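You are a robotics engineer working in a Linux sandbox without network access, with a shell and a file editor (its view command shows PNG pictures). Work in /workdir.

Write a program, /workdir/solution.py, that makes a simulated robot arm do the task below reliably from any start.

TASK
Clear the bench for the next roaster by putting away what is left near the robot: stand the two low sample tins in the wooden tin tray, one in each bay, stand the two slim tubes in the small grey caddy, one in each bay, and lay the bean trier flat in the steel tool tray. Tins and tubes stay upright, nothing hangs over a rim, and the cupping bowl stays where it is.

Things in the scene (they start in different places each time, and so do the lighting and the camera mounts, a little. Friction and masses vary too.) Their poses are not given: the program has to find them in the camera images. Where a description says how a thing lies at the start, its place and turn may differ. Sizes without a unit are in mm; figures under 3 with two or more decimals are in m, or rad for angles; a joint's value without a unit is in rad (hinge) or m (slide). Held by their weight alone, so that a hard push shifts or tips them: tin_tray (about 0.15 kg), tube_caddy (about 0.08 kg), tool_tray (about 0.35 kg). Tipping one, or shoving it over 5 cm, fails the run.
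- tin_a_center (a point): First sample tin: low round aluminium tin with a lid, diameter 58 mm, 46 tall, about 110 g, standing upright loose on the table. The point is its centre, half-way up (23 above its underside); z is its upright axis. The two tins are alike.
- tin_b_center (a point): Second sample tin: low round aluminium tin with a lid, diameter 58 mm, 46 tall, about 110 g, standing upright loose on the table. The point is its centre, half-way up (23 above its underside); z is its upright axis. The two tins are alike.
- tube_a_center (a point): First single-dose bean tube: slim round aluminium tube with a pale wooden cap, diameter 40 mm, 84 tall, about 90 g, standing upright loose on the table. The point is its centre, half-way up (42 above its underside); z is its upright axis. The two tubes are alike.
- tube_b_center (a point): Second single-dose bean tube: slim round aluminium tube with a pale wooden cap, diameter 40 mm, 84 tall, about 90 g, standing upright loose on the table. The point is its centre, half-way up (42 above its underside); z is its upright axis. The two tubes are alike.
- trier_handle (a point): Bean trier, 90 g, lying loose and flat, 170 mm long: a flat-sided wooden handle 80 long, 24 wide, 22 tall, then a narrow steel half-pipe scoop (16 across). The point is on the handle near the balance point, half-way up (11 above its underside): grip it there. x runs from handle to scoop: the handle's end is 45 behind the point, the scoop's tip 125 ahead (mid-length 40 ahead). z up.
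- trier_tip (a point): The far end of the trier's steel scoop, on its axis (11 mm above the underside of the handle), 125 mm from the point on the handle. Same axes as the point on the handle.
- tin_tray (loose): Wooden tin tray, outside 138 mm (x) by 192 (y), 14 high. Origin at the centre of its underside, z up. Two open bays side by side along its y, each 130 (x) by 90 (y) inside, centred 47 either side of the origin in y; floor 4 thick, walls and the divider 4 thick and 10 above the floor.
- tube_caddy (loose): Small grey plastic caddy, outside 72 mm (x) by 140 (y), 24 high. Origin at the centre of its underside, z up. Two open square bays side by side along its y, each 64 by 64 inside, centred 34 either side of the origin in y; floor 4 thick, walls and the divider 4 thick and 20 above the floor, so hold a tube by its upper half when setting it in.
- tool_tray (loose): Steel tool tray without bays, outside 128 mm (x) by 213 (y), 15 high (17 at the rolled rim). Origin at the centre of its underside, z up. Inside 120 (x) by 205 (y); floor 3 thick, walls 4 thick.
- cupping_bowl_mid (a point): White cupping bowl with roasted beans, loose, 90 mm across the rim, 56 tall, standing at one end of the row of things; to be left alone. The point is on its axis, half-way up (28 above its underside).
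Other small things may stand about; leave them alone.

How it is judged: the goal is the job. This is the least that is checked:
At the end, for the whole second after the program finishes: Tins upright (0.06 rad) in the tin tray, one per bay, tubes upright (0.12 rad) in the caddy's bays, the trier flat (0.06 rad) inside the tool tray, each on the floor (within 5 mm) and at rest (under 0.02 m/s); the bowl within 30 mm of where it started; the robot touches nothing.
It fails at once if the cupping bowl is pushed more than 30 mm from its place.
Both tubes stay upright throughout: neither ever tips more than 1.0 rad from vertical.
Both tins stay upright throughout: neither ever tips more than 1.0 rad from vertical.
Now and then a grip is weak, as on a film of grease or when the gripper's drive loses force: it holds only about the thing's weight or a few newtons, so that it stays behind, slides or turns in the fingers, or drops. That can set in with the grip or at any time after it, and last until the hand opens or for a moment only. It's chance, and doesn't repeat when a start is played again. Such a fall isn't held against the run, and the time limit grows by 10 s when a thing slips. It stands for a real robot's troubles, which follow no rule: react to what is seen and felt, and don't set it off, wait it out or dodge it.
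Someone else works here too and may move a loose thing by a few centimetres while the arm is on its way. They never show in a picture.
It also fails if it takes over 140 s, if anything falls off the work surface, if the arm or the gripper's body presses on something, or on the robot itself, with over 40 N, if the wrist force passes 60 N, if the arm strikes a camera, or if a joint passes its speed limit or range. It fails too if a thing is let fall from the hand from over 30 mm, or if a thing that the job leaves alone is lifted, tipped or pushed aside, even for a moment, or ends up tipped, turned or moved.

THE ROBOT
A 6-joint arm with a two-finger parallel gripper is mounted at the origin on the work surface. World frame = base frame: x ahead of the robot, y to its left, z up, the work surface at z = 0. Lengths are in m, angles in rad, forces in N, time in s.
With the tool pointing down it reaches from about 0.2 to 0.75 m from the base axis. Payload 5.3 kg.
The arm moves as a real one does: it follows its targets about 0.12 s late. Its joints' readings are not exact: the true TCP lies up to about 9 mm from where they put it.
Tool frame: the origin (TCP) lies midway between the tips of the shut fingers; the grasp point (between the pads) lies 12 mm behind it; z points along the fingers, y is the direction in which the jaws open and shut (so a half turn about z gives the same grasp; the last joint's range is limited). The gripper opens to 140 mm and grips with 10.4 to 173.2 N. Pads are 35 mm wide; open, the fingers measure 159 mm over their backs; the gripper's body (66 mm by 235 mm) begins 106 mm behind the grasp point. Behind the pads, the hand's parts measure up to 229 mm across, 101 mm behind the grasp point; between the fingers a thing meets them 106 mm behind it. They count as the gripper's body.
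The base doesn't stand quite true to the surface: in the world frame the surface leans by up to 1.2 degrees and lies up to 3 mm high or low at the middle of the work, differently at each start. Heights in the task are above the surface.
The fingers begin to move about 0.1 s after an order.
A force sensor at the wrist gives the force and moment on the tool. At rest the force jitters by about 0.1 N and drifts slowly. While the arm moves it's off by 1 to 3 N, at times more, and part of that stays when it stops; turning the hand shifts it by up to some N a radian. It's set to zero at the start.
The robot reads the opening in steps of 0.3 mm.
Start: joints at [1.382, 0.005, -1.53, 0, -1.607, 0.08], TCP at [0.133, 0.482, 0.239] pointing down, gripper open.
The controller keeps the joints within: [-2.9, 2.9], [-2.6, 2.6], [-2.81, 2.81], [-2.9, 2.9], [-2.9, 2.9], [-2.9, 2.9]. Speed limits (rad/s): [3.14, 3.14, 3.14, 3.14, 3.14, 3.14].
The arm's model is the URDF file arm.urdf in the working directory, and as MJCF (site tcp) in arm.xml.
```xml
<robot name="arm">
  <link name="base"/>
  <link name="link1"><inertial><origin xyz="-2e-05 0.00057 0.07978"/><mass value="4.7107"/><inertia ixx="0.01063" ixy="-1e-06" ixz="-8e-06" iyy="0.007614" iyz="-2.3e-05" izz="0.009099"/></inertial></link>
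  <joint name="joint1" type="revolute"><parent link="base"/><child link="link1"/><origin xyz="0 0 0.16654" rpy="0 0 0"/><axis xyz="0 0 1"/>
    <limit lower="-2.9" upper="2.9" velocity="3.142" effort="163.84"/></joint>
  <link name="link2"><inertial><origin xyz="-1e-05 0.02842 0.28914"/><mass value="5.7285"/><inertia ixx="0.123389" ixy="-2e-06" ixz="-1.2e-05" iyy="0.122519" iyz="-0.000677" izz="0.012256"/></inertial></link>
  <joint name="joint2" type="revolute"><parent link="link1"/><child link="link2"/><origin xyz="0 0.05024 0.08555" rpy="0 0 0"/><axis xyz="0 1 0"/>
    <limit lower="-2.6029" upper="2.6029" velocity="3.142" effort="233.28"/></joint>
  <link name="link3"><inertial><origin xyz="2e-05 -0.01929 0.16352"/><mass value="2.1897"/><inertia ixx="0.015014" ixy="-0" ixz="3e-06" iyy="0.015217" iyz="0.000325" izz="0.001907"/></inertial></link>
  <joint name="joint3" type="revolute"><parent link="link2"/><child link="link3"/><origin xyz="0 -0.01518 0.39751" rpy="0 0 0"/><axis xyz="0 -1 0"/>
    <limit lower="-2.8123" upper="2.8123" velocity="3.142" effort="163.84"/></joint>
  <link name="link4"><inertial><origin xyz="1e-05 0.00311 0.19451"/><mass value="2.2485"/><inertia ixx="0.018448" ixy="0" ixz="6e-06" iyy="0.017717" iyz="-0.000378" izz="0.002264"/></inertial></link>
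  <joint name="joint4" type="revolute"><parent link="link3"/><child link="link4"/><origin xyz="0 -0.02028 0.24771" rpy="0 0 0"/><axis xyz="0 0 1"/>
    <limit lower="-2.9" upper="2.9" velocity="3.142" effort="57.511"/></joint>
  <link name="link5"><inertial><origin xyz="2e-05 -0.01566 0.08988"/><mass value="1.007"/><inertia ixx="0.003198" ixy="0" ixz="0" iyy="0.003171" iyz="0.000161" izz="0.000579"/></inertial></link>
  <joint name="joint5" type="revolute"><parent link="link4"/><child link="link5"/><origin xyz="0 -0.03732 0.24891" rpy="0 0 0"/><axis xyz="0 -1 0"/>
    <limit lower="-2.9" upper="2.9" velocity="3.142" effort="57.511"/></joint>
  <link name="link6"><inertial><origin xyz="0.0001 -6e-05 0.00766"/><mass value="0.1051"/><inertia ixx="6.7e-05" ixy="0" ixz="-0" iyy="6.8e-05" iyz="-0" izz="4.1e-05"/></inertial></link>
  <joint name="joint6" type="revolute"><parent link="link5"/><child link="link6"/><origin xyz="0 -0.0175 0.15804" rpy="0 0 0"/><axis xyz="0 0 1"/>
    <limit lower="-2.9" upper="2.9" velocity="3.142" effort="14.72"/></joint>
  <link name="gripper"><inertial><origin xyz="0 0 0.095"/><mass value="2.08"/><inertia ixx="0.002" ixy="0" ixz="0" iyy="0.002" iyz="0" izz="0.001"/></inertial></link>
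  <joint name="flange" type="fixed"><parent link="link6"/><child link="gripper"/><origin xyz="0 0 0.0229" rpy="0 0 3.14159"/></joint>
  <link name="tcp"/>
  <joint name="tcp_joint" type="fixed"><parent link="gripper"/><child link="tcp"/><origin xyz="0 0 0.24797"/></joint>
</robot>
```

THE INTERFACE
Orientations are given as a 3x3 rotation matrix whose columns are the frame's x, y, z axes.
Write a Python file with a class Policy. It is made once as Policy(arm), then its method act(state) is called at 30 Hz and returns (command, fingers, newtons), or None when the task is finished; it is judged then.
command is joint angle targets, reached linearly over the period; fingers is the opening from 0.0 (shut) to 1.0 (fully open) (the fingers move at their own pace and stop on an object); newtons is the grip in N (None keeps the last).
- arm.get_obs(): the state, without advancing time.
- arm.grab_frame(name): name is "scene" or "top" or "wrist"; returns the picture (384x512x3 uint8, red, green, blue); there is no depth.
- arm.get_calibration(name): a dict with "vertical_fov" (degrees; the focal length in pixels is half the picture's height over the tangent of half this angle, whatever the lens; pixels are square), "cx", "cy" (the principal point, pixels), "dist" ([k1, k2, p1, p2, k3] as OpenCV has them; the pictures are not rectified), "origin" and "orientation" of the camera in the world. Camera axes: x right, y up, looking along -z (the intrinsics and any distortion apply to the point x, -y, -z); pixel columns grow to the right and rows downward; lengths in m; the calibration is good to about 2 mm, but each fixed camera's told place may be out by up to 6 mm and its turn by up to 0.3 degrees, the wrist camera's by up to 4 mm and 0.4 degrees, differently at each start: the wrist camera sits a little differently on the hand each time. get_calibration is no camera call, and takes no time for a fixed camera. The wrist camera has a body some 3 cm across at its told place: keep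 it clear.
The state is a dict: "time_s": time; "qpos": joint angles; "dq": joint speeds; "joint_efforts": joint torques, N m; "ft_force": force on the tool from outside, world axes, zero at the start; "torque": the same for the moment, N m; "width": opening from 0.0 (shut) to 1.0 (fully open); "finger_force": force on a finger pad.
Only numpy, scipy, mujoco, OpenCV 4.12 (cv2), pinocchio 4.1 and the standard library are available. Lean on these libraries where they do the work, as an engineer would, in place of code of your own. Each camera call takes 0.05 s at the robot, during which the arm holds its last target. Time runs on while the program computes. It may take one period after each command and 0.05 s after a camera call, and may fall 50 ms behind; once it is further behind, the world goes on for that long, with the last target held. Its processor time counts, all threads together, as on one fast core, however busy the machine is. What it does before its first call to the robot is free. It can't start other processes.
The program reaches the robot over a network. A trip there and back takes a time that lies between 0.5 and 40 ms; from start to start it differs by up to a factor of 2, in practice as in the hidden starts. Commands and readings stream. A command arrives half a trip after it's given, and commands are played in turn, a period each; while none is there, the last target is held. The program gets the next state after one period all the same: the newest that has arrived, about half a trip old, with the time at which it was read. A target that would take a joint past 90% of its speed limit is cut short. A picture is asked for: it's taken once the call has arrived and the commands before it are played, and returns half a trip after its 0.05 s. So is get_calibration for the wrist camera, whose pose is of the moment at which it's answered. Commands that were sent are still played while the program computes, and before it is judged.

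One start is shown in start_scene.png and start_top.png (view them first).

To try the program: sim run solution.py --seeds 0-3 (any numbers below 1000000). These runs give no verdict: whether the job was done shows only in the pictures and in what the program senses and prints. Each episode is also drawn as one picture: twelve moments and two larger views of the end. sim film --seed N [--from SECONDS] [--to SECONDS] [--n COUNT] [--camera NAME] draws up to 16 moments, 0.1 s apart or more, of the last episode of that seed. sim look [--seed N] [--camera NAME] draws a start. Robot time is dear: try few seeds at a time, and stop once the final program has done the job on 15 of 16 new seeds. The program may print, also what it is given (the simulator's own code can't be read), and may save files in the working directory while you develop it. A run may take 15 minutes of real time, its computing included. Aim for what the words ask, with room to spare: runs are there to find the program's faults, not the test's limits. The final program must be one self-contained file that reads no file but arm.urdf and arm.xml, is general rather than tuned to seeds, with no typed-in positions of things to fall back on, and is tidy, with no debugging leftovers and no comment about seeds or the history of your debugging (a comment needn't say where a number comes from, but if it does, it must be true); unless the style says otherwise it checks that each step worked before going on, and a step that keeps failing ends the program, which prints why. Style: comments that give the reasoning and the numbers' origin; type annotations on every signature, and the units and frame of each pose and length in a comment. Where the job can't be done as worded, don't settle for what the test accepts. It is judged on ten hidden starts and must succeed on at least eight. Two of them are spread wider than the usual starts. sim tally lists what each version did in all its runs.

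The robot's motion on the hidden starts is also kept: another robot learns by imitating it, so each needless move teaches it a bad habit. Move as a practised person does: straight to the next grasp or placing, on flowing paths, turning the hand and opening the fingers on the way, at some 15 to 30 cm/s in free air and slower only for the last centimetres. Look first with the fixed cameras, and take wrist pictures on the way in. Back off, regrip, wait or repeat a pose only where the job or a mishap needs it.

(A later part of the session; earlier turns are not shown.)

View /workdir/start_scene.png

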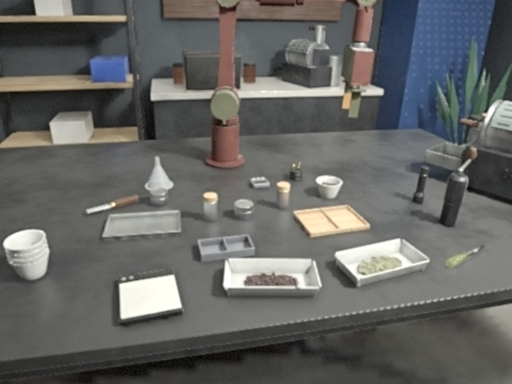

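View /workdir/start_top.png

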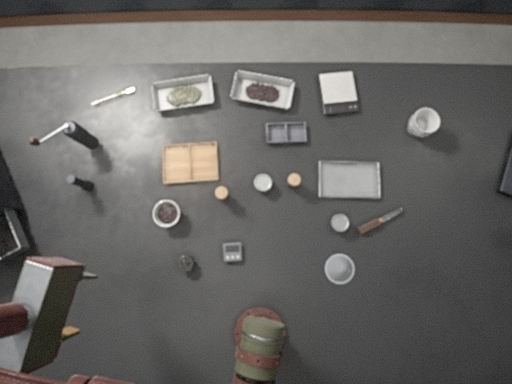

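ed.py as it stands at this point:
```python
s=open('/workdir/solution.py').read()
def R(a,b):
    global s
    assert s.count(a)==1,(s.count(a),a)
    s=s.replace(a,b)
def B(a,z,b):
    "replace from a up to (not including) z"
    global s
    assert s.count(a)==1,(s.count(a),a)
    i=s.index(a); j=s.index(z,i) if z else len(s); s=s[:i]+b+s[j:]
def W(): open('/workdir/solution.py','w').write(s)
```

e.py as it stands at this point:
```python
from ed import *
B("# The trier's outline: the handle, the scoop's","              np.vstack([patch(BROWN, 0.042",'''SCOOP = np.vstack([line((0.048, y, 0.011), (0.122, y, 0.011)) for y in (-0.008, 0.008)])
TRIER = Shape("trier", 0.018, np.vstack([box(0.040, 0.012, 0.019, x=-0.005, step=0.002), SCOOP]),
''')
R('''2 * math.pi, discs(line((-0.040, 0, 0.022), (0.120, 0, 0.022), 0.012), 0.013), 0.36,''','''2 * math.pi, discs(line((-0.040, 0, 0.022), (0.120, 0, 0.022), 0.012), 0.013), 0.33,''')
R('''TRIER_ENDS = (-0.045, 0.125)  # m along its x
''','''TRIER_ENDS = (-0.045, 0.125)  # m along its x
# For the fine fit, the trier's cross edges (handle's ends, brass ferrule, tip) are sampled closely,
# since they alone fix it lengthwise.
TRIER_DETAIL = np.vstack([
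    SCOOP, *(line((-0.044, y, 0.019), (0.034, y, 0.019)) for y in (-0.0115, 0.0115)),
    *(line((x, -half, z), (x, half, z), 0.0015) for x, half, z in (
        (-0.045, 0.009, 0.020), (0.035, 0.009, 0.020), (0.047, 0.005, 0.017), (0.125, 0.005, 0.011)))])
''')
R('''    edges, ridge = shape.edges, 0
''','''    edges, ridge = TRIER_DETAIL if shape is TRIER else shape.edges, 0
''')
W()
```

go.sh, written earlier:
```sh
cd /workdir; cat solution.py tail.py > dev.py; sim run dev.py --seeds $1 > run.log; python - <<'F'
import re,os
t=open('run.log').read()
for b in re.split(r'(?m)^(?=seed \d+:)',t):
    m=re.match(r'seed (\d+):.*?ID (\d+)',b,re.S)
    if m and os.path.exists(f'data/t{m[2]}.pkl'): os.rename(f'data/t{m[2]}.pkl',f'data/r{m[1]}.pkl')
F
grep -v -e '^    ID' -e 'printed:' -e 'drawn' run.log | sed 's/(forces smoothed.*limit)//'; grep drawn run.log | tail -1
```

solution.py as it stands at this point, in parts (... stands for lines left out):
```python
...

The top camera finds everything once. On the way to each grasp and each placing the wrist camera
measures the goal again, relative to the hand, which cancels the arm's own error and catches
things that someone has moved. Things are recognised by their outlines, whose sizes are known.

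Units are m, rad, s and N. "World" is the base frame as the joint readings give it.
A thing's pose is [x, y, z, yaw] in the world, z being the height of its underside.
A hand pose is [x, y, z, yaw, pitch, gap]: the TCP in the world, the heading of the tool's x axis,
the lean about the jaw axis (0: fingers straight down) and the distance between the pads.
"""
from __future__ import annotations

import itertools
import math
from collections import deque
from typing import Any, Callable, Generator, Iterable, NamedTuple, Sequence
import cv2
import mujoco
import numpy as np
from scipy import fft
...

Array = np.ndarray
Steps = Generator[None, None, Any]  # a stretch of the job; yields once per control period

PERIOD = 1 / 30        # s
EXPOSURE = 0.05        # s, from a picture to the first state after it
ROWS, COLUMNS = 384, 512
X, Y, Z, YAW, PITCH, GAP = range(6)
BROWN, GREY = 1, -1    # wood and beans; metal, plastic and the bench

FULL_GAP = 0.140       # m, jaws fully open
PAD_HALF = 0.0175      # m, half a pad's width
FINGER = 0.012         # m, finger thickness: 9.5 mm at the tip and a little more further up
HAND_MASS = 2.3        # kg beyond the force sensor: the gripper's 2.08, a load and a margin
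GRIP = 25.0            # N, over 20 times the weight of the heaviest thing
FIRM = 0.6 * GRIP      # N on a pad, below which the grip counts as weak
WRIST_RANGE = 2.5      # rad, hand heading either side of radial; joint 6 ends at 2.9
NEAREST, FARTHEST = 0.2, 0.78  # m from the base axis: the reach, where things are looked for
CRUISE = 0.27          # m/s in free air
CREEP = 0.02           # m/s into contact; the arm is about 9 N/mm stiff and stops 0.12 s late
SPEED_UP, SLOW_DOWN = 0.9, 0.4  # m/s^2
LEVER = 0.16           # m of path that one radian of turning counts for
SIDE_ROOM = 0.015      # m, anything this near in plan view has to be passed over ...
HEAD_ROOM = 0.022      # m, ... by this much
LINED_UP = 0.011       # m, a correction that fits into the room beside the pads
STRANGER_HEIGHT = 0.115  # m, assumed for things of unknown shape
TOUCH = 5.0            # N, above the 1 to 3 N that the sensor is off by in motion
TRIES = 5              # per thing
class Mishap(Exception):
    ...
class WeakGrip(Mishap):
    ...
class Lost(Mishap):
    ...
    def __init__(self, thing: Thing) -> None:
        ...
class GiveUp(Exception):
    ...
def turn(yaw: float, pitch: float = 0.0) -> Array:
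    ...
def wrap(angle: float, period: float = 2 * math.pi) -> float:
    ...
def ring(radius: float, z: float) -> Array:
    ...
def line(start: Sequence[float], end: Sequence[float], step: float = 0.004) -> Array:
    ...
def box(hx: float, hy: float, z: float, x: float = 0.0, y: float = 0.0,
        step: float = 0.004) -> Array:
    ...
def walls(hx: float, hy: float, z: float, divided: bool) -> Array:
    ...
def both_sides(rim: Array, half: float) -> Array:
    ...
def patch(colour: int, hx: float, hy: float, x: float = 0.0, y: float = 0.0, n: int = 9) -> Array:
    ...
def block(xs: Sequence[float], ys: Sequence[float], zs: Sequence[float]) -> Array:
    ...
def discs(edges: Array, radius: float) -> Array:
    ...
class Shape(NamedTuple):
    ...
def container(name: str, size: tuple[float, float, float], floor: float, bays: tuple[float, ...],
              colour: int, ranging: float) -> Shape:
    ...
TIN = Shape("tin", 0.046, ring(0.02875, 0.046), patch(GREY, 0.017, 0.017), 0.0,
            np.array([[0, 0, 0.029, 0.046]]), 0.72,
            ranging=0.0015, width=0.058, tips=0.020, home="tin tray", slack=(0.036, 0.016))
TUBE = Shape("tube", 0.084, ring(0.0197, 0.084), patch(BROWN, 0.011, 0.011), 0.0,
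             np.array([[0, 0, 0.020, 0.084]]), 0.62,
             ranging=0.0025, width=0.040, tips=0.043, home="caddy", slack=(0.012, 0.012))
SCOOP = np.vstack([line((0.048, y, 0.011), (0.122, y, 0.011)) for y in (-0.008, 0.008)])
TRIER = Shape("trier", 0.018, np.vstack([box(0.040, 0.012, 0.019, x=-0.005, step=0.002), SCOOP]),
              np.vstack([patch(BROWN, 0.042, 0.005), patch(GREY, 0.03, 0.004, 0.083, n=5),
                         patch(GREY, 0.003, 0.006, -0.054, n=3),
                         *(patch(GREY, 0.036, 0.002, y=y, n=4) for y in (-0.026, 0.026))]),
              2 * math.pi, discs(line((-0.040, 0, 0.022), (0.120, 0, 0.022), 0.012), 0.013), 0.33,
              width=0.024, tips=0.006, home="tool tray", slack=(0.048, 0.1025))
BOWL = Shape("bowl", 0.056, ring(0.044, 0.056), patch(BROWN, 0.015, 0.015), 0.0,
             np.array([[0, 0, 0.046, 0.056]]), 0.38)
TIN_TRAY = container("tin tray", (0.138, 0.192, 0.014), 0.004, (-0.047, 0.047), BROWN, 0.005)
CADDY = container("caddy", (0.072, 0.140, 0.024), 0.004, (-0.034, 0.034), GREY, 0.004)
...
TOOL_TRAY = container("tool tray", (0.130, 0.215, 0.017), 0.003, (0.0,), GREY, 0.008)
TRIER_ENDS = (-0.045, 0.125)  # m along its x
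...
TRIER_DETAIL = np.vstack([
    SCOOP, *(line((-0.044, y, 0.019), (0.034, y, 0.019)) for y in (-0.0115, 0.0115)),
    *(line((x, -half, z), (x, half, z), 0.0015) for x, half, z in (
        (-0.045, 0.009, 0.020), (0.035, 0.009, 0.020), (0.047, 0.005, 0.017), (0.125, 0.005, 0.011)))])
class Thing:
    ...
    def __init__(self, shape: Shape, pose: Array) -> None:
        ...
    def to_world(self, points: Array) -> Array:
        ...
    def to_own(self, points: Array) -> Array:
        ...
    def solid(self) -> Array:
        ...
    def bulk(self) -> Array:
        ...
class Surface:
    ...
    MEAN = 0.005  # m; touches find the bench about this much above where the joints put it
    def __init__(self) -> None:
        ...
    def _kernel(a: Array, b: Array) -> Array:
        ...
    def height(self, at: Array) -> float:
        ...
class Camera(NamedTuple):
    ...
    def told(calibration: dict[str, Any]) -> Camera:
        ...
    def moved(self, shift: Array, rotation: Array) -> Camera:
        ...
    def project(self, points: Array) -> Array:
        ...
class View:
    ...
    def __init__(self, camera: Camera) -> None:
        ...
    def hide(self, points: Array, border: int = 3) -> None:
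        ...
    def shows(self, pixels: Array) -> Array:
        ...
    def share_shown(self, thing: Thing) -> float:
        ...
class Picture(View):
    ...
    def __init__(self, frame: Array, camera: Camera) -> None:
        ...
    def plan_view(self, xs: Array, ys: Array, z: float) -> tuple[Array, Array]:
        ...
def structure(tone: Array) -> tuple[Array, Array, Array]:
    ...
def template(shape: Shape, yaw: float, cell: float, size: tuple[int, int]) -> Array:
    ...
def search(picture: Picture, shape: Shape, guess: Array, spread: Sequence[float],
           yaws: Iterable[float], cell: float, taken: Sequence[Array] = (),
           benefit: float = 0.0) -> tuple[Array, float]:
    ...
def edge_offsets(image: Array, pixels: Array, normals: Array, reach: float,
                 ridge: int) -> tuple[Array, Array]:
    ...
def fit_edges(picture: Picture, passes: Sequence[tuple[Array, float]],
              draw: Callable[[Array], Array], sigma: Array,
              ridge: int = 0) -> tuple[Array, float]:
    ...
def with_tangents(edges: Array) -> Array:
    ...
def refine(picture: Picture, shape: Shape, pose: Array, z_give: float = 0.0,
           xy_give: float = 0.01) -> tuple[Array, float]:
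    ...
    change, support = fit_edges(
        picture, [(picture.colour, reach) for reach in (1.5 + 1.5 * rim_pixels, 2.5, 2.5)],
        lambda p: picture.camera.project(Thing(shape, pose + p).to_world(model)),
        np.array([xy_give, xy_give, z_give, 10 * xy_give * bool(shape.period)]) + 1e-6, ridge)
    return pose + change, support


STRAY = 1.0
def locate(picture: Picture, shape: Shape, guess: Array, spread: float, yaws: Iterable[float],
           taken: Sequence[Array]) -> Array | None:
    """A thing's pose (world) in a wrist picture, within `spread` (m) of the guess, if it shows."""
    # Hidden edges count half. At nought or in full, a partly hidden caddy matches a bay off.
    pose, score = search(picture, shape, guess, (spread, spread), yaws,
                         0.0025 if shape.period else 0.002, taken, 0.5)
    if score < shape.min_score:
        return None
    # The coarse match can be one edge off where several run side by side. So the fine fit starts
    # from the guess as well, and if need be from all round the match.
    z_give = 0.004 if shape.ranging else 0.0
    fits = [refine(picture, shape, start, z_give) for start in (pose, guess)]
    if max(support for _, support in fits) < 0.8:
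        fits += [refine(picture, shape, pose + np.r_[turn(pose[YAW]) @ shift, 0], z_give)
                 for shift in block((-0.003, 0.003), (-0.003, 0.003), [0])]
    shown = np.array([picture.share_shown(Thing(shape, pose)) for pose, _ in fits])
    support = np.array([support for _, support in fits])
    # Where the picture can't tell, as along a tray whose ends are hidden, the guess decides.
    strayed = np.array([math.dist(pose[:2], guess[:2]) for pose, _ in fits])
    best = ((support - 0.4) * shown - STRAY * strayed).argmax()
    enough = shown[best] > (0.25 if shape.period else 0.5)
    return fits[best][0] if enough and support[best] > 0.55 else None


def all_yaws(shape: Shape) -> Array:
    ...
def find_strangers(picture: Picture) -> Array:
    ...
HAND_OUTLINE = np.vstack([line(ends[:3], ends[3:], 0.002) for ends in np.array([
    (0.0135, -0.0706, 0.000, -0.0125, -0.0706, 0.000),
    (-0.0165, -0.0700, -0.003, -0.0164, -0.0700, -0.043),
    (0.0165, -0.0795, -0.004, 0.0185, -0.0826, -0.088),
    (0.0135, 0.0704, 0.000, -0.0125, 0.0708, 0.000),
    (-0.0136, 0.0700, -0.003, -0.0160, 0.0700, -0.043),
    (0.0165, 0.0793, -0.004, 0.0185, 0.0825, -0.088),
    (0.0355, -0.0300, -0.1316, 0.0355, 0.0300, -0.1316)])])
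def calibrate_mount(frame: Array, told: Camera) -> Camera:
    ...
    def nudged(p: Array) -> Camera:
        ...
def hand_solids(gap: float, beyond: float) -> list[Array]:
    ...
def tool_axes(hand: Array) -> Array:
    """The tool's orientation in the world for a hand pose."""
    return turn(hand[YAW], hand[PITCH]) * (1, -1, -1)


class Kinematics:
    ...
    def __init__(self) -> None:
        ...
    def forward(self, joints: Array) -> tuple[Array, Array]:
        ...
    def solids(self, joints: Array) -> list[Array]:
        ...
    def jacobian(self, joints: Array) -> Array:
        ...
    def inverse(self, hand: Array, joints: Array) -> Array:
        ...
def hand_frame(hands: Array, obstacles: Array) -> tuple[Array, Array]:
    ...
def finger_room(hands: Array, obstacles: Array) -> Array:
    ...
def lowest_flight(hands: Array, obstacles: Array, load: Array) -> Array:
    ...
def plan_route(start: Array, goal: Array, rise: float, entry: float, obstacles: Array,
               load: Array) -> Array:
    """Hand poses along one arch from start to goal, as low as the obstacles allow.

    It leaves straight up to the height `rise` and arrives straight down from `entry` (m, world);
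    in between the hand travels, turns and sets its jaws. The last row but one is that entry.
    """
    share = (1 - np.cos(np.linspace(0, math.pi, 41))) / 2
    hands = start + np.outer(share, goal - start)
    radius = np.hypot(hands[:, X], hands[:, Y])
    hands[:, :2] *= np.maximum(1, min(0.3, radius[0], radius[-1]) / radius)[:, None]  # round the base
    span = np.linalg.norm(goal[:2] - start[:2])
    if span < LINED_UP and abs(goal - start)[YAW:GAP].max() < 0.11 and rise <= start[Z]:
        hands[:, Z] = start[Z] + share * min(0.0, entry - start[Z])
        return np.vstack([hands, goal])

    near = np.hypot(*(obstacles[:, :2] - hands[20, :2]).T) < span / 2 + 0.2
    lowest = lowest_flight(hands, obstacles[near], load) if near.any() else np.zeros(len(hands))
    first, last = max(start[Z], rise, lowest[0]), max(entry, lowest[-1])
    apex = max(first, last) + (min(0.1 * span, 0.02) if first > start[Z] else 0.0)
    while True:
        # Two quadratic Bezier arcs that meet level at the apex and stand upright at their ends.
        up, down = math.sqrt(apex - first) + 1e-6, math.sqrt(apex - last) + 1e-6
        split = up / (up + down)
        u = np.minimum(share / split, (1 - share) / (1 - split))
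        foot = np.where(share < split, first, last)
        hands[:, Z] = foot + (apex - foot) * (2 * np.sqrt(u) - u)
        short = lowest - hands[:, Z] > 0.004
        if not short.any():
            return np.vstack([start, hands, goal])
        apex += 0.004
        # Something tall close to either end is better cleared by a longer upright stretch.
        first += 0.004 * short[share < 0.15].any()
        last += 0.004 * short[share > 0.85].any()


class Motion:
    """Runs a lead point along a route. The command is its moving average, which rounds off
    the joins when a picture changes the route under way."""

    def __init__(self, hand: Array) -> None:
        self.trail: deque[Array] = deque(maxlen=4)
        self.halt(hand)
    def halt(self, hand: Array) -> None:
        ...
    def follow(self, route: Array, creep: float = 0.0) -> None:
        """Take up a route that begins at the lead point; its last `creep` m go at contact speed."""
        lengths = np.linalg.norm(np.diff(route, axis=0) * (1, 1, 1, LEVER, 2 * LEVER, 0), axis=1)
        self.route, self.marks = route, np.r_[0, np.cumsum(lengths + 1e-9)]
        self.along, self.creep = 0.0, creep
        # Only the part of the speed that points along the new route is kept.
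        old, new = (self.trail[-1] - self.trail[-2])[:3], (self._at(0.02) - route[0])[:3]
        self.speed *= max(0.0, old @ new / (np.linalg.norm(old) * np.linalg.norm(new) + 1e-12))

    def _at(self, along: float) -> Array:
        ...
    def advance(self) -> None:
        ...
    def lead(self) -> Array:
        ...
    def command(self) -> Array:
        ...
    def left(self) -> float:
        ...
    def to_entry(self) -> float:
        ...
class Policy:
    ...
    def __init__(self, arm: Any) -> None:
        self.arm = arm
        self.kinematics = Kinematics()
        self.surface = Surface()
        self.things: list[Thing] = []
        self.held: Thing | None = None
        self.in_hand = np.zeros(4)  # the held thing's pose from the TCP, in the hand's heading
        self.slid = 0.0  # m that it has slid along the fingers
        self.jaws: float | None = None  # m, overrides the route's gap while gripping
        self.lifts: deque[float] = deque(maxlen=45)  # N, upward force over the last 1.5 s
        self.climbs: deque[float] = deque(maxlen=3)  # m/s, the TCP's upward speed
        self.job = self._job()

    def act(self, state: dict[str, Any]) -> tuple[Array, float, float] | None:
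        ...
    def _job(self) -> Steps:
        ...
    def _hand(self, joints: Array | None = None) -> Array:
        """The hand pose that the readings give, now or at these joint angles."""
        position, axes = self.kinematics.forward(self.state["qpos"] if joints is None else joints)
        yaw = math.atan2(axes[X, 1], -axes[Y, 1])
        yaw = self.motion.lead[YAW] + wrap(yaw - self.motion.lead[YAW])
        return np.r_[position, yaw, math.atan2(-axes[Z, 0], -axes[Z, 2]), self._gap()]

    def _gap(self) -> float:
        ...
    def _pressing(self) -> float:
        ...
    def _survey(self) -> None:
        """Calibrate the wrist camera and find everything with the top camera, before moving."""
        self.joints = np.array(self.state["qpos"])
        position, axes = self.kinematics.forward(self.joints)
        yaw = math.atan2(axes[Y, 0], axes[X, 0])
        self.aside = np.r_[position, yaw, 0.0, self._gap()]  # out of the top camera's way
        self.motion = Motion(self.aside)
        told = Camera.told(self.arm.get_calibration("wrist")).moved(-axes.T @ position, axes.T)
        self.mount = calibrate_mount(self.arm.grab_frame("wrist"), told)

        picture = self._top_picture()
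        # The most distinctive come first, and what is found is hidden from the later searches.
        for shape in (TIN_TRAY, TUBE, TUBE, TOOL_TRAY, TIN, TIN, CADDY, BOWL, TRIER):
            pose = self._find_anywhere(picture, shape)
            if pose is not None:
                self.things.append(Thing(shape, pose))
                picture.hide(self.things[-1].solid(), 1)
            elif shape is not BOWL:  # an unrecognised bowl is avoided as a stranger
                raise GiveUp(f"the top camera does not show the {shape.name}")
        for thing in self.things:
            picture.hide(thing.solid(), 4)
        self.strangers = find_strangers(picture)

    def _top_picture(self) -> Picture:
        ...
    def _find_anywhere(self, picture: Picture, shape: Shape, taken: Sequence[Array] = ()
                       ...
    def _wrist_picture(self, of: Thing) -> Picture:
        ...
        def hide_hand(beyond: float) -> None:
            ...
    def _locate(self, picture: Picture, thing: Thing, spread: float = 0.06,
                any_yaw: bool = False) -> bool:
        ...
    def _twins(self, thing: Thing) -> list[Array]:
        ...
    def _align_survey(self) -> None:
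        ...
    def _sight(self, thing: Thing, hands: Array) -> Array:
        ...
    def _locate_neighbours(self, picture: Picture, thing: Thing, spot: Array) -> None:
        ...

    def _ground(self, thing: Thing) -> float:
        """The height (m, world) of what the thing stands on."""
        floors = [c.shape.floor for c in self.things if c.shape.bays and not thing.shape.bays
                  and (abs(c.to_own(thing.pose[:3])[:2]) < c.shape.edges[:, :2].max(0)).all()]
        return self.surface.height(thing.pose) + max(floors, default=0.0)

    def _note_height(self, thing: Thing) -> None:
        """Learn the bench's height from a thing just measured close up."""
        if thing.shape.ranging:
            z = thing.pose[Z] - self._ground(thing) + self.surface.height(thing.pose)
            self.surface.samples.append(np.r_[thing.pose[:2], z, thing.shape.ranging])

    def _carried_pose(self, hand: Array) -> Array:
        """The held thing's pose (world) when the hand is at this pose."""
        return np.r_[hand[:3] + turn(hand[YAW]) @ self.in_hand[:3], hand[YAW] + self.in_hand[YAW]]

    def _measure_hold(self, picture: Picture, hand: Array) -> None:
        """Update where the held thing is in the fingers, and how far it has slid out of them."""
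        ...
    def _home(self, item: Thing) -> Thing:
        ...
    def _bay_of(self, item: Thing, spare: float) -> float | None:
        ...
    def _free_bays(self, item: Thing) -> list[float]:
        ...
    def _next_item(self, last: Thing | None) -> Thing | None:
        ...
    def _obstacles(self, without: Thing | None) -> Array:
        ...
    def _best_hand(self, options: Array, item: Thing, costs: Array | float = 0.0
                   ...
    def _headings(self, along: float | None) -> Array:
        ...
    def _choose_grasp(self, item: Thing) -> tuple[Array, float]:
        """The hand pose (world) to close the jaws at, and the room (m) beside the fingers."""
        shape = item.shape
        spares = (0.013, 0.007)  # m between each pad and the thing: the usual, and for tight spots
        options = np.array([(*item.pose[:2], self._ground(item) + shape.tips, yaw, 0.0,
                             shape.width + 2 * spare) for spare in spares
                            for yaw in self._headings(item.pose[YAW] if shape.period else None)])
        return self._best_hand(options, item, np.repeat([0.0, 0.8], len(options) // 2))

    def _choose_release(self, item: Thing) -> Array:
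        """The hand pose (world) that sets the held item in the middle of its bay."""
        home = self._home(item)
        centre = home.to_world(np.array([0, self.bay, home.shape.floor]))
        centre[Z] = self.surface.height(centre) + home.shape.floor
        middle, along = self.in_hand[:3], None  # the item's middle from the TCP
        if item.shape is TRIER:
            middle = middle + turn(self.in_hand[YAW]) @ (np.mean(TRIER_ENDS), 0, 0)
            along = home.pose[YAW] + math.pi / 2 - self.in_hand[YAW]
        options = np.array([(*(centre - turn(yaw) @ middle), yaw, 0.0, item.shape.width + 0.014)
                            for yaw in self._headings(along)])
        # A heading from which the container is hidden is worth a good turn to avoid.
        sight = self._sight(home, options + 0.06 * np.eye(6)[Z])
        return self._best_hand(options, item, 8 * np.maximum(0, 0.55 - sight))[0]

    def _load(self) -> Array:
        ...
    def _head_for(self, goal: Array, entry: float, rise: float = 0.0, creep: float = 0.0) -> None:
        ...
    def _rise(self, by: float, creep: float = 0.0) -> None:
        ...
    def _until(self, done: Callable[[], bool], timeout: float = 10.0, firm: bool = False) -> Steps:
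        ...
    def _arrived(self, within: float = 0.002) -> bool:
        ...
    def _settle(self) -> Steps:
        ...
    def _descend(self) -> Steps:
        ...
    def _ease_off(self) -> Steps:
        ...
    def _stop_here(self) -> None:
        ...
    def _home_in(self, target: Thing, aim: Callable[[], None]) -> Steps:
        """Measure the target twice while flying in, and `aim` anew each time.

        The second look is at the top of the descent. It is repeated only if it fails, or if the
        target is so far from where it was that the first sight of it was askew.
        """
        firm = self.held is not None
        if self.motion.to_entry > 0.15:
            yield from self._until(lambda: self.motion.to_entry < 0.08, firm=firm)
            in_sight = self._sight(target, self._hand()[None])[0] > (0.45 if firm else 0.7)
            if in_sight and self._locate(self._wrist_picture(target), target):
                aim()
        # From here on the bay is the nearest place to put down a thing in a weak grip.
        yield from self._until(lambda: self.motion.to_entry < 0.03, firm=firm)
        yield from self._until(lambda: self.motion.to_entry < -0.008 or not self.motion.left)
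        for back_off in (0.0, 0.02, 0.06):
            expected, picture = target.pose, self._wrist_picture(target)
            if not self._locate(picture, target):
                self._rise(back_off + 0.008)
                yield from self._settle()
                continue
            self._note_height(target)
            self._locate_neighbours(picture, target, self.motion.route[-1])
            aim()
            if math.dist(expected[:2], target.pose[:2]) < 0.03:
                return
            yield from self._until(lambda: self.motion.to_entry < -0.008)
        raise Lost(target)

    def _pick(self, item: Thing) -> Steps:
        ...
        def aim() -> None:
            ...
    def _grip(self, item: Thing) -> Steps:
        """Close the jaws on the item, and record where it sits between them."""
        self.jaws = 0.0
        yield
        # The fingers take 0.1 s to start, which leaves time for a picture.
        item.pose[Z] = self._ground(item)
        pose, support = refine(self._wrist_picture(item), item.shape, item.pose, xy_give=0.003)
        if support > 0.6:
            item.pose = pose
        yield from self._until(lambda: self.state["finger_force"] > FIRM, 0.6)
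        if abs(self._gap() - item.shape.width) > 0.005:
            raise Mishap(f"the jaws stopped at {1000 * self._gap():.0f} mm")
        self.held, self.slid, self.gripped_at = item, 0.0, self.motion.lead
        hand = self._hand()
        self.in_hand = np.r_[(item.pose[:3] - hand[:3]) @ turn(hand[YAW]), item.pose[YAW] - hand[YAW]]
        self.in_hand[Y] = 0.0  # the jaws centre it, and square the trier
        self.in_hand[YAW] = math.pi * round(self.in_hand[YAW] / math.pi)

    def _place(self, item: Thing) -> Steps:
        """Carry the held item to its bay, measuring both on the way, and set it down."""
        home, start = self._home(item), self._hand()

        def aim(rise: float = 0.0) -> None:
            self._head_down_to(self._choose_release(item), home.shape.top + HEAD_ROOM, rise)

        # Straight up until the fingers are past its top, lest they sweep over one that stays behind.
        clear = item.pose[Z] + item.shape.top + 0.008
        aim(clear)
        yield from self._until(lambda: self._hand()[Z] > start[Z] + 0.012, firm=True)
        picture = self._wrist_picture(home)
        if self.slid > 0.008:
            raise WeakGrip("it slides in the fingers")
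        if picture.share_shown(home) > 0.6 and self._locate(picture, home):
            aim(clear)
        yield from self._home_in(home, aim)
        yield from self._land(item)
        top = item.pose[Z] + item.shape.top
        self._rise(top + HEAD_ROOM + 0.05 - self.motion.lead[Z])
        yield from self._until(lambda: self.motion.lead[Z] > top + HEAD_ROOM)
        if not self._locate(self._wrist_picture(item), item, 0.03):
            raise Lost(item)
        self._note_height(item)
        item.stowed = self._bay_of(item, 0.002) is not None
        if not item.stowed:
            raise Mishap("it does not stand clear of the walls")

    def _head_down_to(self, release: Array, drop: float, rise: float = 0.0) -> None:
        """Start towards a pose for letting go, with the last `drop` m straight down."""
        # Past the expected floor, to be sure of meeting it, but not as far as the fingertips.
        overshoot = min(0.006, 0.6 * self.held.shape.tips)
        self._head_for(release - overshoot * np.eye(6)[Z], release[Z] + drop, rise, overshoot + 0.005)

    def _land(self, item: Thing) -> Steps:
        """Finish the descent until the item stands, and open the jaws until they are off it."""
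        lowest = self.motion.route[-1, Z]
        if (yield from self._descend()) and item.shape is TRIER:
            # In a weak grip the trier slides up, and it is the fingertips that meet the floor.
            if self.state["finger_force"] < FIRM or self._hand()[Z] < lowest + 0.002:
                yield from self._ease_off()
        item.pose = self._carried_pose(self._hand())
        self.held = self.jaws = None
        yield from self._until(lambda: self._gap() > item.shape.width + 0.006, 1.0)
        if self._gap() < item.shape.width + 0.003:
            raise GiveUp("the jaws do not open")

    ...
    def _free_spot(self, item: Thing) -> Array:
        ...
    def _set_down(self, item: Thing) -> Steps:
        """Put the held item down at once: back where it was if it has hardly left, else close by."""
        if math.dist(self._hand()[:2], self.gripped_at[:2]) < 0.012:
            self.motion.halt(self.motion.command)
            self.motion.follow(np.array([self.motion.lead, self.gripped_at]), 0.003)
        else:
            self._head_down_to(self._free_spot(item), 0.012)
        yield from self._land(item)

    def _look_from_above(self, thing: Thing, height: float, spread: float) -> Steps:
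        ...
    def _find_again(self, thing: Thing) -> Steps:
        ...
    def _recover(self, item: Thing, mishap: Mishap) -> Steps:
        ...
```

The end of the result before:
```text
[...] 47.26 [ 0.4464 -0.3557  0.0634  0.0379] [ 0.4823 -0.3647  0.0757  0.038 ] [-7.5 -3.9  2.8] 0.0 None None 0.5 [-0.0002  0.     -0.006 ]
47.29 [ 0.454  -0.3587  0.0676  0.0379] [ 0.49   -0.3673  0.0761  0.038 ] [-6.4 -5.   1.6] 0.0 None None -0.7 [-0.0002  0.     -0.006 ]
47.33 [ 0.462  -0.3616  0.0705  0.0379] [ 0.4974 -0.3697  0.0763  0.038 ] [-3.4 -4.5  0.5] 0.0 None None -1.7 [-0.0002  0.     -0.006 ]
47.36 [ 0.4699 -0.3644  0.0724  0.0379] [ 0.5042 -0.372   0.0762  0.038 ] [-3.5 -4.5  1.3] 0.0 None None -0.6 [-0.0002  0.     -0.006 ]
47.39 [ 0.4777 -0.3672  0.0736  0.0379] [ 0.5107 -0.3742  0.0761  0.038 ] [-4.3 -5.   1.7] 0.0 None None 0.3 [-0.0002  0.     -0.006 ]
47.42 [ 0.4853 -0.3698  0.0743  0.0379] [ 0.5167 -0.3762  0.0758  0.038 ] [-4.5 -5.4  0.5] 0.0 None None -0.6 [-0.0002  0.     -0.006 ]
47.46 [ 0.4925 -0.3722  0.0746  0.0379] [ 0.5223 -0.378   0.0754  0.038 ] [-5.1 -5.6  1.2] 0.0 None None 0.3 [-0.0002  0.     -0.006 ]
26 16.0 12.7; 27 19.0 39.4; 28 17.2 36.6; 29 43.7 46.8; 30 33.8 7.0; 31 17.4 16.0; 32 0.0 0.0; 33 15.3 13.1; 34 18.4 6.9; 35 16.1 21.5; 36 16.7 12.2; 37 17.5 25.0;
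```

```bash
cd /workdir && cat > e.py <<'E'
from ed import *
R('''STRAY = 1.0
def locate(''','def locate(')
R('''    # Where the picture can't tell, as along a tray whose ends are hidden, the guess decides.
    strayed = np.array([math.dist(pose[:2], guess[:2]) for pose, _ in fits])
    best = ((support - 0.4) * shown - STRAY * strayed).argmax()
''','''    # Where the picture can't tell, as along a tray whose ends are hidden, the guess decides:
    # straying 10 mm from it costs as much as 1 % of the outline.
    strayed = np.array([math.dist(pose[:2], guess[:2]) for pose, _ in fits])
    best = ((support - 0.4) * shown - strayed).argmax()
''')
R('''            self._head_down_to(self._choose_release(item), home.shape.top + HEAD_ROOM, rise)
''','''            self._head_down_to(self._choose_release(item), drop, rise)
''')
R('''        home, start = self._home(item), self._hand()
''','''        home, start = self._home(item), self._hand()
        # The tool tray is so long that an end of it shows only from a little higher up.
        drop = home.shape.top + HEAD_ROOM + (0.035 if item.shape is TRIER else 0.0)
''')
R('''        yield from self._land(item)
        top = item''','''        floor = self.motion.route[-1, Z] + overshoot(item.shape)  # the TCP's height, for letting go
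        touched = yield from self._descend()
        if touched and self.state["finger_force"] > FIRM:
            if self._hand()[Z] > floor + 0.009:  # the lowest walls are 10 mm above their floor
                raise Lost(home)
            item.pose = self._carried_pose(self._hand())
            self._note_height(item, 0.002)
        yield from self._let_go(item, touched)
        top = item''')
R('''            raise Lost(item)
        self._note_height(item)
''','''            raise Lost(item)
''')
R('''            self._note_height(target)
''','''            self._note_height(target, target.shape.ranging)
''')
B('''    def _note_height(''','''    def _carried_pose''','''    def _note_height(self, thing: Thing, error: float) -> None:
        """Learn the bench's height from a thing's, good to `error` (m); 0: it was not measured."""
        if error:
            z = thing.pose[Z] - self._ground(thing) + self.surface.height(thing.pose)
            self.surface.samples.append(np.r_[thing.pose[:2], z, error])

''')
B('''        # Past the expected floor, to be sure''','''        item.pose = self._carried_pose(self._hand())
        self.held = self.jaws = None''','''        beyond = overshoot(self.held.shape)
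        self._head_for(release - beyond * np.eye(6)[Z], release[Z] + drop, rise, beyond + 0.005)

    def _let_go(self, item: Thing, pressing: bool) -> Steps:
        """Open the jaws until they are off the item, which stands."""
        if pressing and item.shape is TRIER:  # it is so low that the fingertips may be down too
            yield from self._ease_off()
''')
R('''        yield from self._land(item)

    def _look''','''        yield from self._let_go(item, (yield from self._descend()))

    def _look''')
R('''class Motion:''','''def overshoot(shape: Shape) -> float:
    """How far (m) to aim below a floor, to be sure that the held thing meets it but not the fingers."""
    return min(0.006, 0.6 * shape.tips)


class Motion:''')
W()
E
python e.py; cat > tail0.py.new <<'E'
E
rm tail0.py.new
python - <<'E'
s=open('/workdir/tail0.py').read()
s=s.replace("        return r\n    def act","        elif held is not None: s.dz=getattr(s,'dz',[])+[round(1000*(s._hand()[2]-goal[2]-overshoot(held.shape)),1)]\n        return r\n    def act")
s=s.replace("            print()\n","            print('dz',*getattr(s,'dz',[]))\n")
open('/workdir/tail0.py','w').write(s)
E
cp tail0.py tail.py; bash go.sh 27,28,29,30,32
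```

```text
seed 27: ran (33.85 s, 0.7 s of it while the program computed)
  peaks : {'wrist_N': 17.55, 'joint_speed': 0.38}; upsets: ['tin_a was moved 32 mm at 3.3 s']
    10.6 s, tube: the grip has lost its force
       note 11.2 tube touch=False dz=1.7
    All put away after 32.5 s.
    tube [ -1. -33.   4.] -3.07; tube [ 1. 35.  1.] -1.97; tin [  0. -47.   4.] -3.10; tin [-0. 50.  2.] -2.01; trier [  2. -41.   6.] 1.57; dz 5.0 -3.7 0.2 1.2 3.2
seed 28: ran (30.37 s, 0.7 s of it while the program computed)
  peaks : {'wrist_N': 17.18, 'joint_speed': 0.36}
    All put away after 29.1 s.
    tube [  0. -34.   1.] -0.14; tube [-0. 35.  1.] -0.08; tin [ -2. -46.   1.] -3.03; tin [-3. 43.  2.] -3.03; trier [-2. 41.  5.] -1.57; dz -0.3 0.2 1.5 0.4 1.6
seed 29: ran (29.12 s, 0.6 s of it while the program computed)
  peaks : {'wrist_N': 14.8, 'joint_speed': 0.27}
    All put away after 27.8 s.
    tube [  1. -33.   3.] -0.03; tube [-1. 35.  3.] 0.75; tin [ 2. 51.  3.] -3.09; tin [ -2. -48.   4.] -3.09; trier [-1. 40.  6.] -1.56; dz 0.6 -0.9 0.1 -2.8 5.5
seed 30: ran (29.92 s, 0.79 s of it while the program computed)
  peaks : {'wrist_N': 29.82, 'joint_speed': 0.36}
    All put away after 28.6 s.
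    tube [-2. 33.  3.] -0.03; tube [ -2. -36.   5.] 1.06; tin [-2. 46.  1.] -0.02; tin [ -1. -50.   1.] -0.02; trier [  2. -39.   8.] 1.56; dz 7.1 -0.5 1.0 1.0 2.4
seed 32: ran (35.53 s, 0.64 s of it while the program computed)
  peaks : {'wrist_N': 18.0, 'joint_speed': 0.3}
    9.7 s, tin: the grip has lost its force
       note 10.7 tin touch=False dz=1.6
    All put away after 34.2 s.
    tube [-1. 33.  4.] 0.57; tube [ -1. -36.   4.] 0.99; tin [  1. -45.   5.] -2.42; tin [-3. 47.  6.] -2.00; trier [-3. 40.  7.] -1.57; dz 1.1 2.2 -2.8 1.6 0.7
5 run
seed 32 drawn, picture: /workdir/pics/film_87_32.png
```

```bash
cd /workdir && cp solution.py v3.py && cat > e.py <<'E'
import ed
from ed import *
R('release[Z] + drop, rise, beyond + 0.005)','release[Z] + drop, rise, beyond + 0.008)')
R('''            if self._hand()[Z] > floor + 0.009:  # the lowest walls are 10 mm above their floor
                raise Lost(home)
''','''            # Well short of the floor, beyond what its height can be out by, it is on a wall.
            if self._hand()[Z] - floor > max(0.009, 0.75 * (home.shape.top - home.shape.floor)):
                raise Lost(home)
''')
R('''A hand pose is [x, y, z, yaw, pitch, gap]: the TCP in the world, the heading of the tool's x axis,
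the lean about the jaw axis (0: fingers straight down) and the distance between the pads.''',
'''A hand pose is [x, y, z, yaw, gap]: the TCP in the world, the heading of the tool's x axis and
the distance between the pads. The fingers always point straight down.''')
R('''X, Y, Z, YAW, PITCH, GAP = range(6)
''','''X, Y, Z, YAW, GAP = range(5)
UP = np.eye(5)[Z]      # added to a hand pose, raises it by 1 m
''')
B('def turn(','def wrap','''def turn(yaw: float) -> Array:
    """Rotation by yaw (rad) about z."""
    c, s = math.cos(yaw), math.sin(yaw)
    return np.array([[c, -s, 0.0], [s, c, 0.0], [0.0, 0.0, 1.0]])


''')
R('turn(hand[YAW], hand[PITCH])','turn(hand[YAW])')
R('abs(goal - start)[YAW:GAP].max() < 0.11','abs(goal - start)[YAW] < 0.11')
R('(1, 1, 1, LEVER, 2 * LEVER, 0)','(1, 1, 1, LEVER, 0)')
R('np.r_[position, yaw, math.atan2(-axes[Z, 0], -axes[Z, 2]), self._gap()]','np.r_[position, yaw, self._gap()]')
R('np.r_[position, yaw, 0.0, self._gap()]','np.r_[position, yaw, self._gap()]')
R('''self._ground(item) + shape.tips, yaw, 0.0,
''','''self._ground(item) + shape.tips, yaw,
''')
R('yaw, 0.0, item.shape.width + 0.014','yaw, item.shape.width + 0.014')
ed.s=ed.s.replace('np.eye(6)[Z]','UP')
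R('''        self.surface = Surface()
        self.things: list[Thing] = []
''','''        self.surface = Surface()
        self.state: dict[str, Any]  # the latest readings
        self.joints: Array     # rad, the latest command
        self.motion: Motion
        self.mount: Camera     # the wrist camera in the tool frame
        self.aside: Array      # the hand pose at the start, out of the top camera's way
        self.strangers: Array  # discs (world) over what is to be left alone
        self.things: list[Thing] = []
        self.bay = 0.0  # m, the y in its container of the bay that the present item is for
        self.gripped_at = np.zeros(5)  # the hand pose at which the jaws last closed
''')
R("self._gap()]  # out of the top camera's way","self._gap()]")
W()
E
python e.py; grep -n 'PITCH\|pitch\|eye(' solution.py; awk 'length>102{print FILENAME": "FNR": "length}' solution.py; python - <<'E'
import ast,re
src=open('/workdir/solution.py').read(); t=ast.parse(src)
names={n.name for n in ast.walk(t) if isinstance(n,(ast.FunctionDef,ast.ClassDef))}|{x.id for n in t.body if isinstance(n,ast.Assign) for x in ast.walk(n) if isinstance(x,ast.Name) and isinstance(x.ctx,ast.Store)}
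print('unused',[n for n in names if len(re.findall(r'\b'+n+r'\b',src))<2])
for n in ast.walk(t):
    if isinstance(n,ast.FunctionDef):
        if n.returns is None or any(a.annotation is None and a.arg!='self' for a in n.args.args): print('annot',n.name)
        if not ast.get_docstring(n): print('nodoc',n.name,n.lineno)
E
sed -n '/def _home_in/,$p' solution.py
```

```text
33:UP = np.eye(5)[Z]      # added to a hand pose, raises it by 1 m
364:    Places in `taken` (world) belong to other things. `cell` (m) is the grid's pitch.
436:                             for unit in np.eye(len(params))], 1)
617:            joints = joints + np.linalg.solve(jacobian.T @ jacobian + 1e-5 * np.eye(6),
968:            lower = [refine(picture, item.shape, item.pose - drop * np.eye(4)[Z], 0.002, 0.0005)
solution.py: 200: 103
solution.py: 375: 103
solution.py: 406: 103
solution.py: 413: 103
solution.py: 688: 104
solution.py: 992: 103
unused ['Policy']
nodoc __init__ 68
nodoc __init__ 206
nodoc __init__ 238
nodoc __init__ 293
nodoc __init__ 317
nodoc nudged 541
nodoc __init__ 583
nodoc __init__ 696
nodoc __init__ 752
nodoc _job 791
nodoc hide_hand 882
nodoc aim 1173
nodoc aim 1210
    def _home_in(self, target: Thing, aim: Callable[[], None]) -> Steps:
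        """Measure the target twice while flying in, and `aim` anew each time.

        The second look is at the top of the descent. It is repeated only if it fails, or if the
        target is so far from where it was that the first sight of it was askew.
        """
        firm = self.held is not None
        if self.motion.to_entry > 0.15:
            yield from self._until(lambda: self.motion.to_entry < 0.08, firm=firm)
            in_sight = self._sight(target, self._hand()[None])[0] > (0.45 if firm else 0.7)
            if in_sight and self._locate(self._wrist_picture(target), target):
                aim()
        # From here on the bay is the nearest place to put down a thing in a weak grip.
        yield from self._until(lambda: self.motion.to_entry < 0.03, firm=firm)
        yield from self._until(lambda: self.motion.to_entry < -0.008 or not self.motion.left)
        for back_off in (0.0, 0.02, 0.06):
            expected, picture = target.pose, self._wrist_picture(target)
            if not self._locate(picture, target):
                self._rise(back_off + 0.008)
                yield from self._settle()
                continue
            self._note_height(target, target.shape.ranging)
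            self._locate_neighbours(picture, target, self.motion.route[-1])
            aim()
            if math.dist(expected[:2], target.pose[:2]) < 0.03:
                return
            yield from self._until(lambda: self.motion.to_entry < -0.008)
        raise Lost(target)

    def _pick(self, item: Thing) -> Steps:
        """Fly to the item, measuring it on the way, and grip it."""
        def aim() -> None:
            self._head_for(self._choose_grasp(item)[0], item.pose[Z] + item.shape.top + HEAD_ROOM)

        self.jaws = None
        aim()
        yield from self._home_in(item, aim)
        goal = self.motion.route[-1]
        if (yield from self._descend()):
            if self._hand()[Z] > goal[Z] + 0.008:
                raise Mishap("a finger landed on something")
            yield from self._ease_off()  # only the bench, a little higher than thought
        yield from self._grip(item)

    def _grip(self, item: Thing) -> Steps:
        """Close the jaws on the item, and record where it sits between them."""
        self.jaws = 0.0
        yield
        # The fingers take 0.1 s to start, which leaves time for a picture.
        item.pose[Z] = self._ground(item)
        pose, support = refine(self._wrist_picture(item), item.shape, item.pose, xy_give=0.003)
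        if support > 0.6:
            item.pose = pose
        yield from self._until(lambda: self.state["finger_force"] > FIRM, 0.6)
        if abs(self._gap() - item.shape.width) > 0.005:
            raise Mishap(f"the jaws stopped at {1000 * self._gap():.0f} mm")
        self.held, self.slid, self.gripped_at = item, 0.0, self.motion.lead
        hand = self._hand()
        self.in_hand = np.r_[(item.pose[:3] - hand[:3]) @ turn(hand[YAW]), item.pose[YAW] - hand[YAW]]
        self.in_hand[Y] = 0.0  # the jaws centre it, and square the trier
        self.in_hand[YAW] = math.pi * round(self.in_hand[YAW] / math.pi)

    def _place(self, item: Thing) -> Steps:
        """Carry the held item to its bay, measuring both on the way, and set it down."""
        home, start = self._home(item), self._hand()
        # The tool tray is so long that an end of it shows only from a little higher up.
        drop = home.shape.top + HEAD_ROOM + (0.035 if item.shape is TRIER else 0.0)

        def aim(rise: float = 0.0) -> None:
            self._head_down_to(self._choose_release(item), drop, rise)

        # Straight up until the fingers are past its top, lest they sweep over one that stays behind.
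        clear = item.pose[Z] + item.shape.top + 0.008
        aim(clear)
        yield from self._until(lambda: self._hand()[Z] > start[Z] + 0.012, firm=True)
        picture = self._wrist_picture(home)
        if self.slid > 0.008:
            raise WeakGrip("it slides in the fingers")
        if picture.share_shown(home) > 0.6 and self._locate(picture, home):
            aim(clear)
        yield from self._home_in(home, aim)
        floor = self.motion.route[-1, Z] + overshoot(item.shape)  # the TCP's height, for letting go
        touched = yield from self._descend()
        if touched and self.state["finger_force"] > FIRM:
            # Well short of the floor, beyond what its height can be out by, it is on a wall.
            if self._hand()[Z] - floor > max(0.009, 0.75 * (home.shape.top - home.shape.floor)):
                raise Lost(home)
            item.pose = self._carried_pose(self._hand())
            self._note_height(item, 0.002)
        yield from self._let_go(item, touched)
        top = item.pose[Z] + item.shape.top
        self._rise(top + HEAD_ROOM + 0.05 - self.motion.lead[Z])
        yield from self._until(lambda: self.motion.lead[Z] > top + HEAD_ROOM)
        if not self._locate(self._wrist_picture(item), item, 0.03):
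            raise Lost(item)
        item.stowed = self._bay_of(item, 0.002) is not None
        if not item.stowed:
            raise Mishap("it does not stand clear of the walls")

    def _head_down_to(self, release: Array, drop: float, rise: float = 0.0) -> None:
        """Start towards a pose for letting go, with the last `drop` m straight down."""
        beyond = overshoot(self.held.shape)
        self._head_for(release - beyond * UP, release[Z] + drop, rise, beyond + 0.008)

    def _let_go(self, item: Thing, pressing: bool) -> Steps:
        """Open the jaws until they are off the item, which stands."""
        if pressing and item.shape is TRIER:  # it is so low that the fingertips may be down too
            yield from self._ease_off()
        item.pose = self._carried_pose(self._hand())
        self.held = self.jaws = None
        yield from self._until(lambda: self._gap() > item.shape.width + 0.006, 1.0)
        if self._gap() < item.shape.width + 0.003:
            raise GiveUp("the jaws do not open")

    # ---- mishaps

    def _free_spot(self, item: Thing) -> Array:
        """The nearest hand pose (world) at which the held item stands clear on the bench."""
        here = self.motion.lead
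        steps = np.arange(-0.16, 0.161, 0.01)
        hands = np.tile(here, (len(steps) ** 2, 1))
        hands[:, :2] += block(steps, steps, [0])[:, :2]
        hands[:, GAP] = item.shape.width + 0.014
        obstacles = self._obstacles(item)
        obstacles = obstacles[np.hypot(*(obstacles[:, :2] - here[:2]).T) < 0.32]
        blocked = lowest_flight(hands, obstacles, self._load()) > 0
        for tray in (t for t in self.things if t.shape.bays):
            blocked |= (abs(tray.to_own(hands[:, :3])[:, :2]) < tray.shape.edges[:, :2].max(0)).all(1)
        blocked |= abs(np.hypot(hands[:, X], hands[:, Y]) - 0.5) > 0.23  # keep well within reach
        ahead = here[:2] + 3 * (here - self.motion.trail[-2])[:2]  # where it can come to rest
        spot = hands[(np.hypot(*(hands[:, :2] - ahead).T) + blocked).argmin()]
        spot[Z] = self.surface.height(spot) - self.in_hand[Z]
        return spot

    def _set_down(self, item: Thing) -> Steps:
        """Put the held item down at once: back where it was if it has hardly left, else close by."""
        if math.dist(self._hand()[:2], self.gripped_at[:2]) < 0.012:
            self.motion.halt(self.motion.command)
            self.motion.follow(np.array([self.motion.lead, self.gripped_at]), 0.003)
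        else:
            self._head_down_to(self._free_spot(item), 0.012)
        yield from self._let_go(item, (yield from self._descend()))

    def _look_from_above(self, thing: Thing, height: float, spread: float) -> Steps:
        """Look down on where a thing was from `height` m; returns whether it is within `spread` m."""
        view = self.motion.command
        view[:3] = *thing.pose[:2], max(view[Z], self.surface.height(thing.pose) + height)
        view[GAP] = max(thing.shape.width + 0.026, view[GAP])
        self._head_for(view, view[Z])
        yield from self._settle()
        return self._locate(self._wrist_picture(thing), thing, spread, any_yaw=True)

    def _find_again(self, thing: Thing) -> Steps:
        """Look for a thing from close by, then from higher up, then with the top camera."""
        for height, spread in ((thing.shape.top + 0.04, 0.08), (0.2, 0.16)):
            if (yield from self._look_from_above(thing, height, spread)):
                return
        self._head_for(self.aside, self.aside[Z])
        yield from self._settle()
        pose = self._find_anywhere(self._top_picture(), thing.shape, self._twins(thing))
        if pose is None:
            raise GiveUp(f"no camera shows the {thing.shape.name} standing within reach")
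        thing.pose = pose

    def _recover(self, item: Thing, mishap: Mishap) -> Steps:
        """After a mishap, free the hand and find again whatever is in doubt."""
        found = False
        if self.held is not None:
            try:
                yield from self._set_down(item)
                found = self._locate(self._wrist_picture(item), item, 0.02)
            except Mishap as further:
                print(f"{self.state['time_s']:.1f} s, {item.shape.name}: {further}")
        self.jaws = None
        if not found:
            yield from self._find_again(item)
        if isinstance(mishap, Lost) and mishap.thing is not item:
            yield from self._find_again(mishap.thing)
        # One that has fallen into a bay may lean on a wall, unless it is well clear of them all.
        item.stowed = self._bay_of(item, 0.008) in self._free_bays(item)
```

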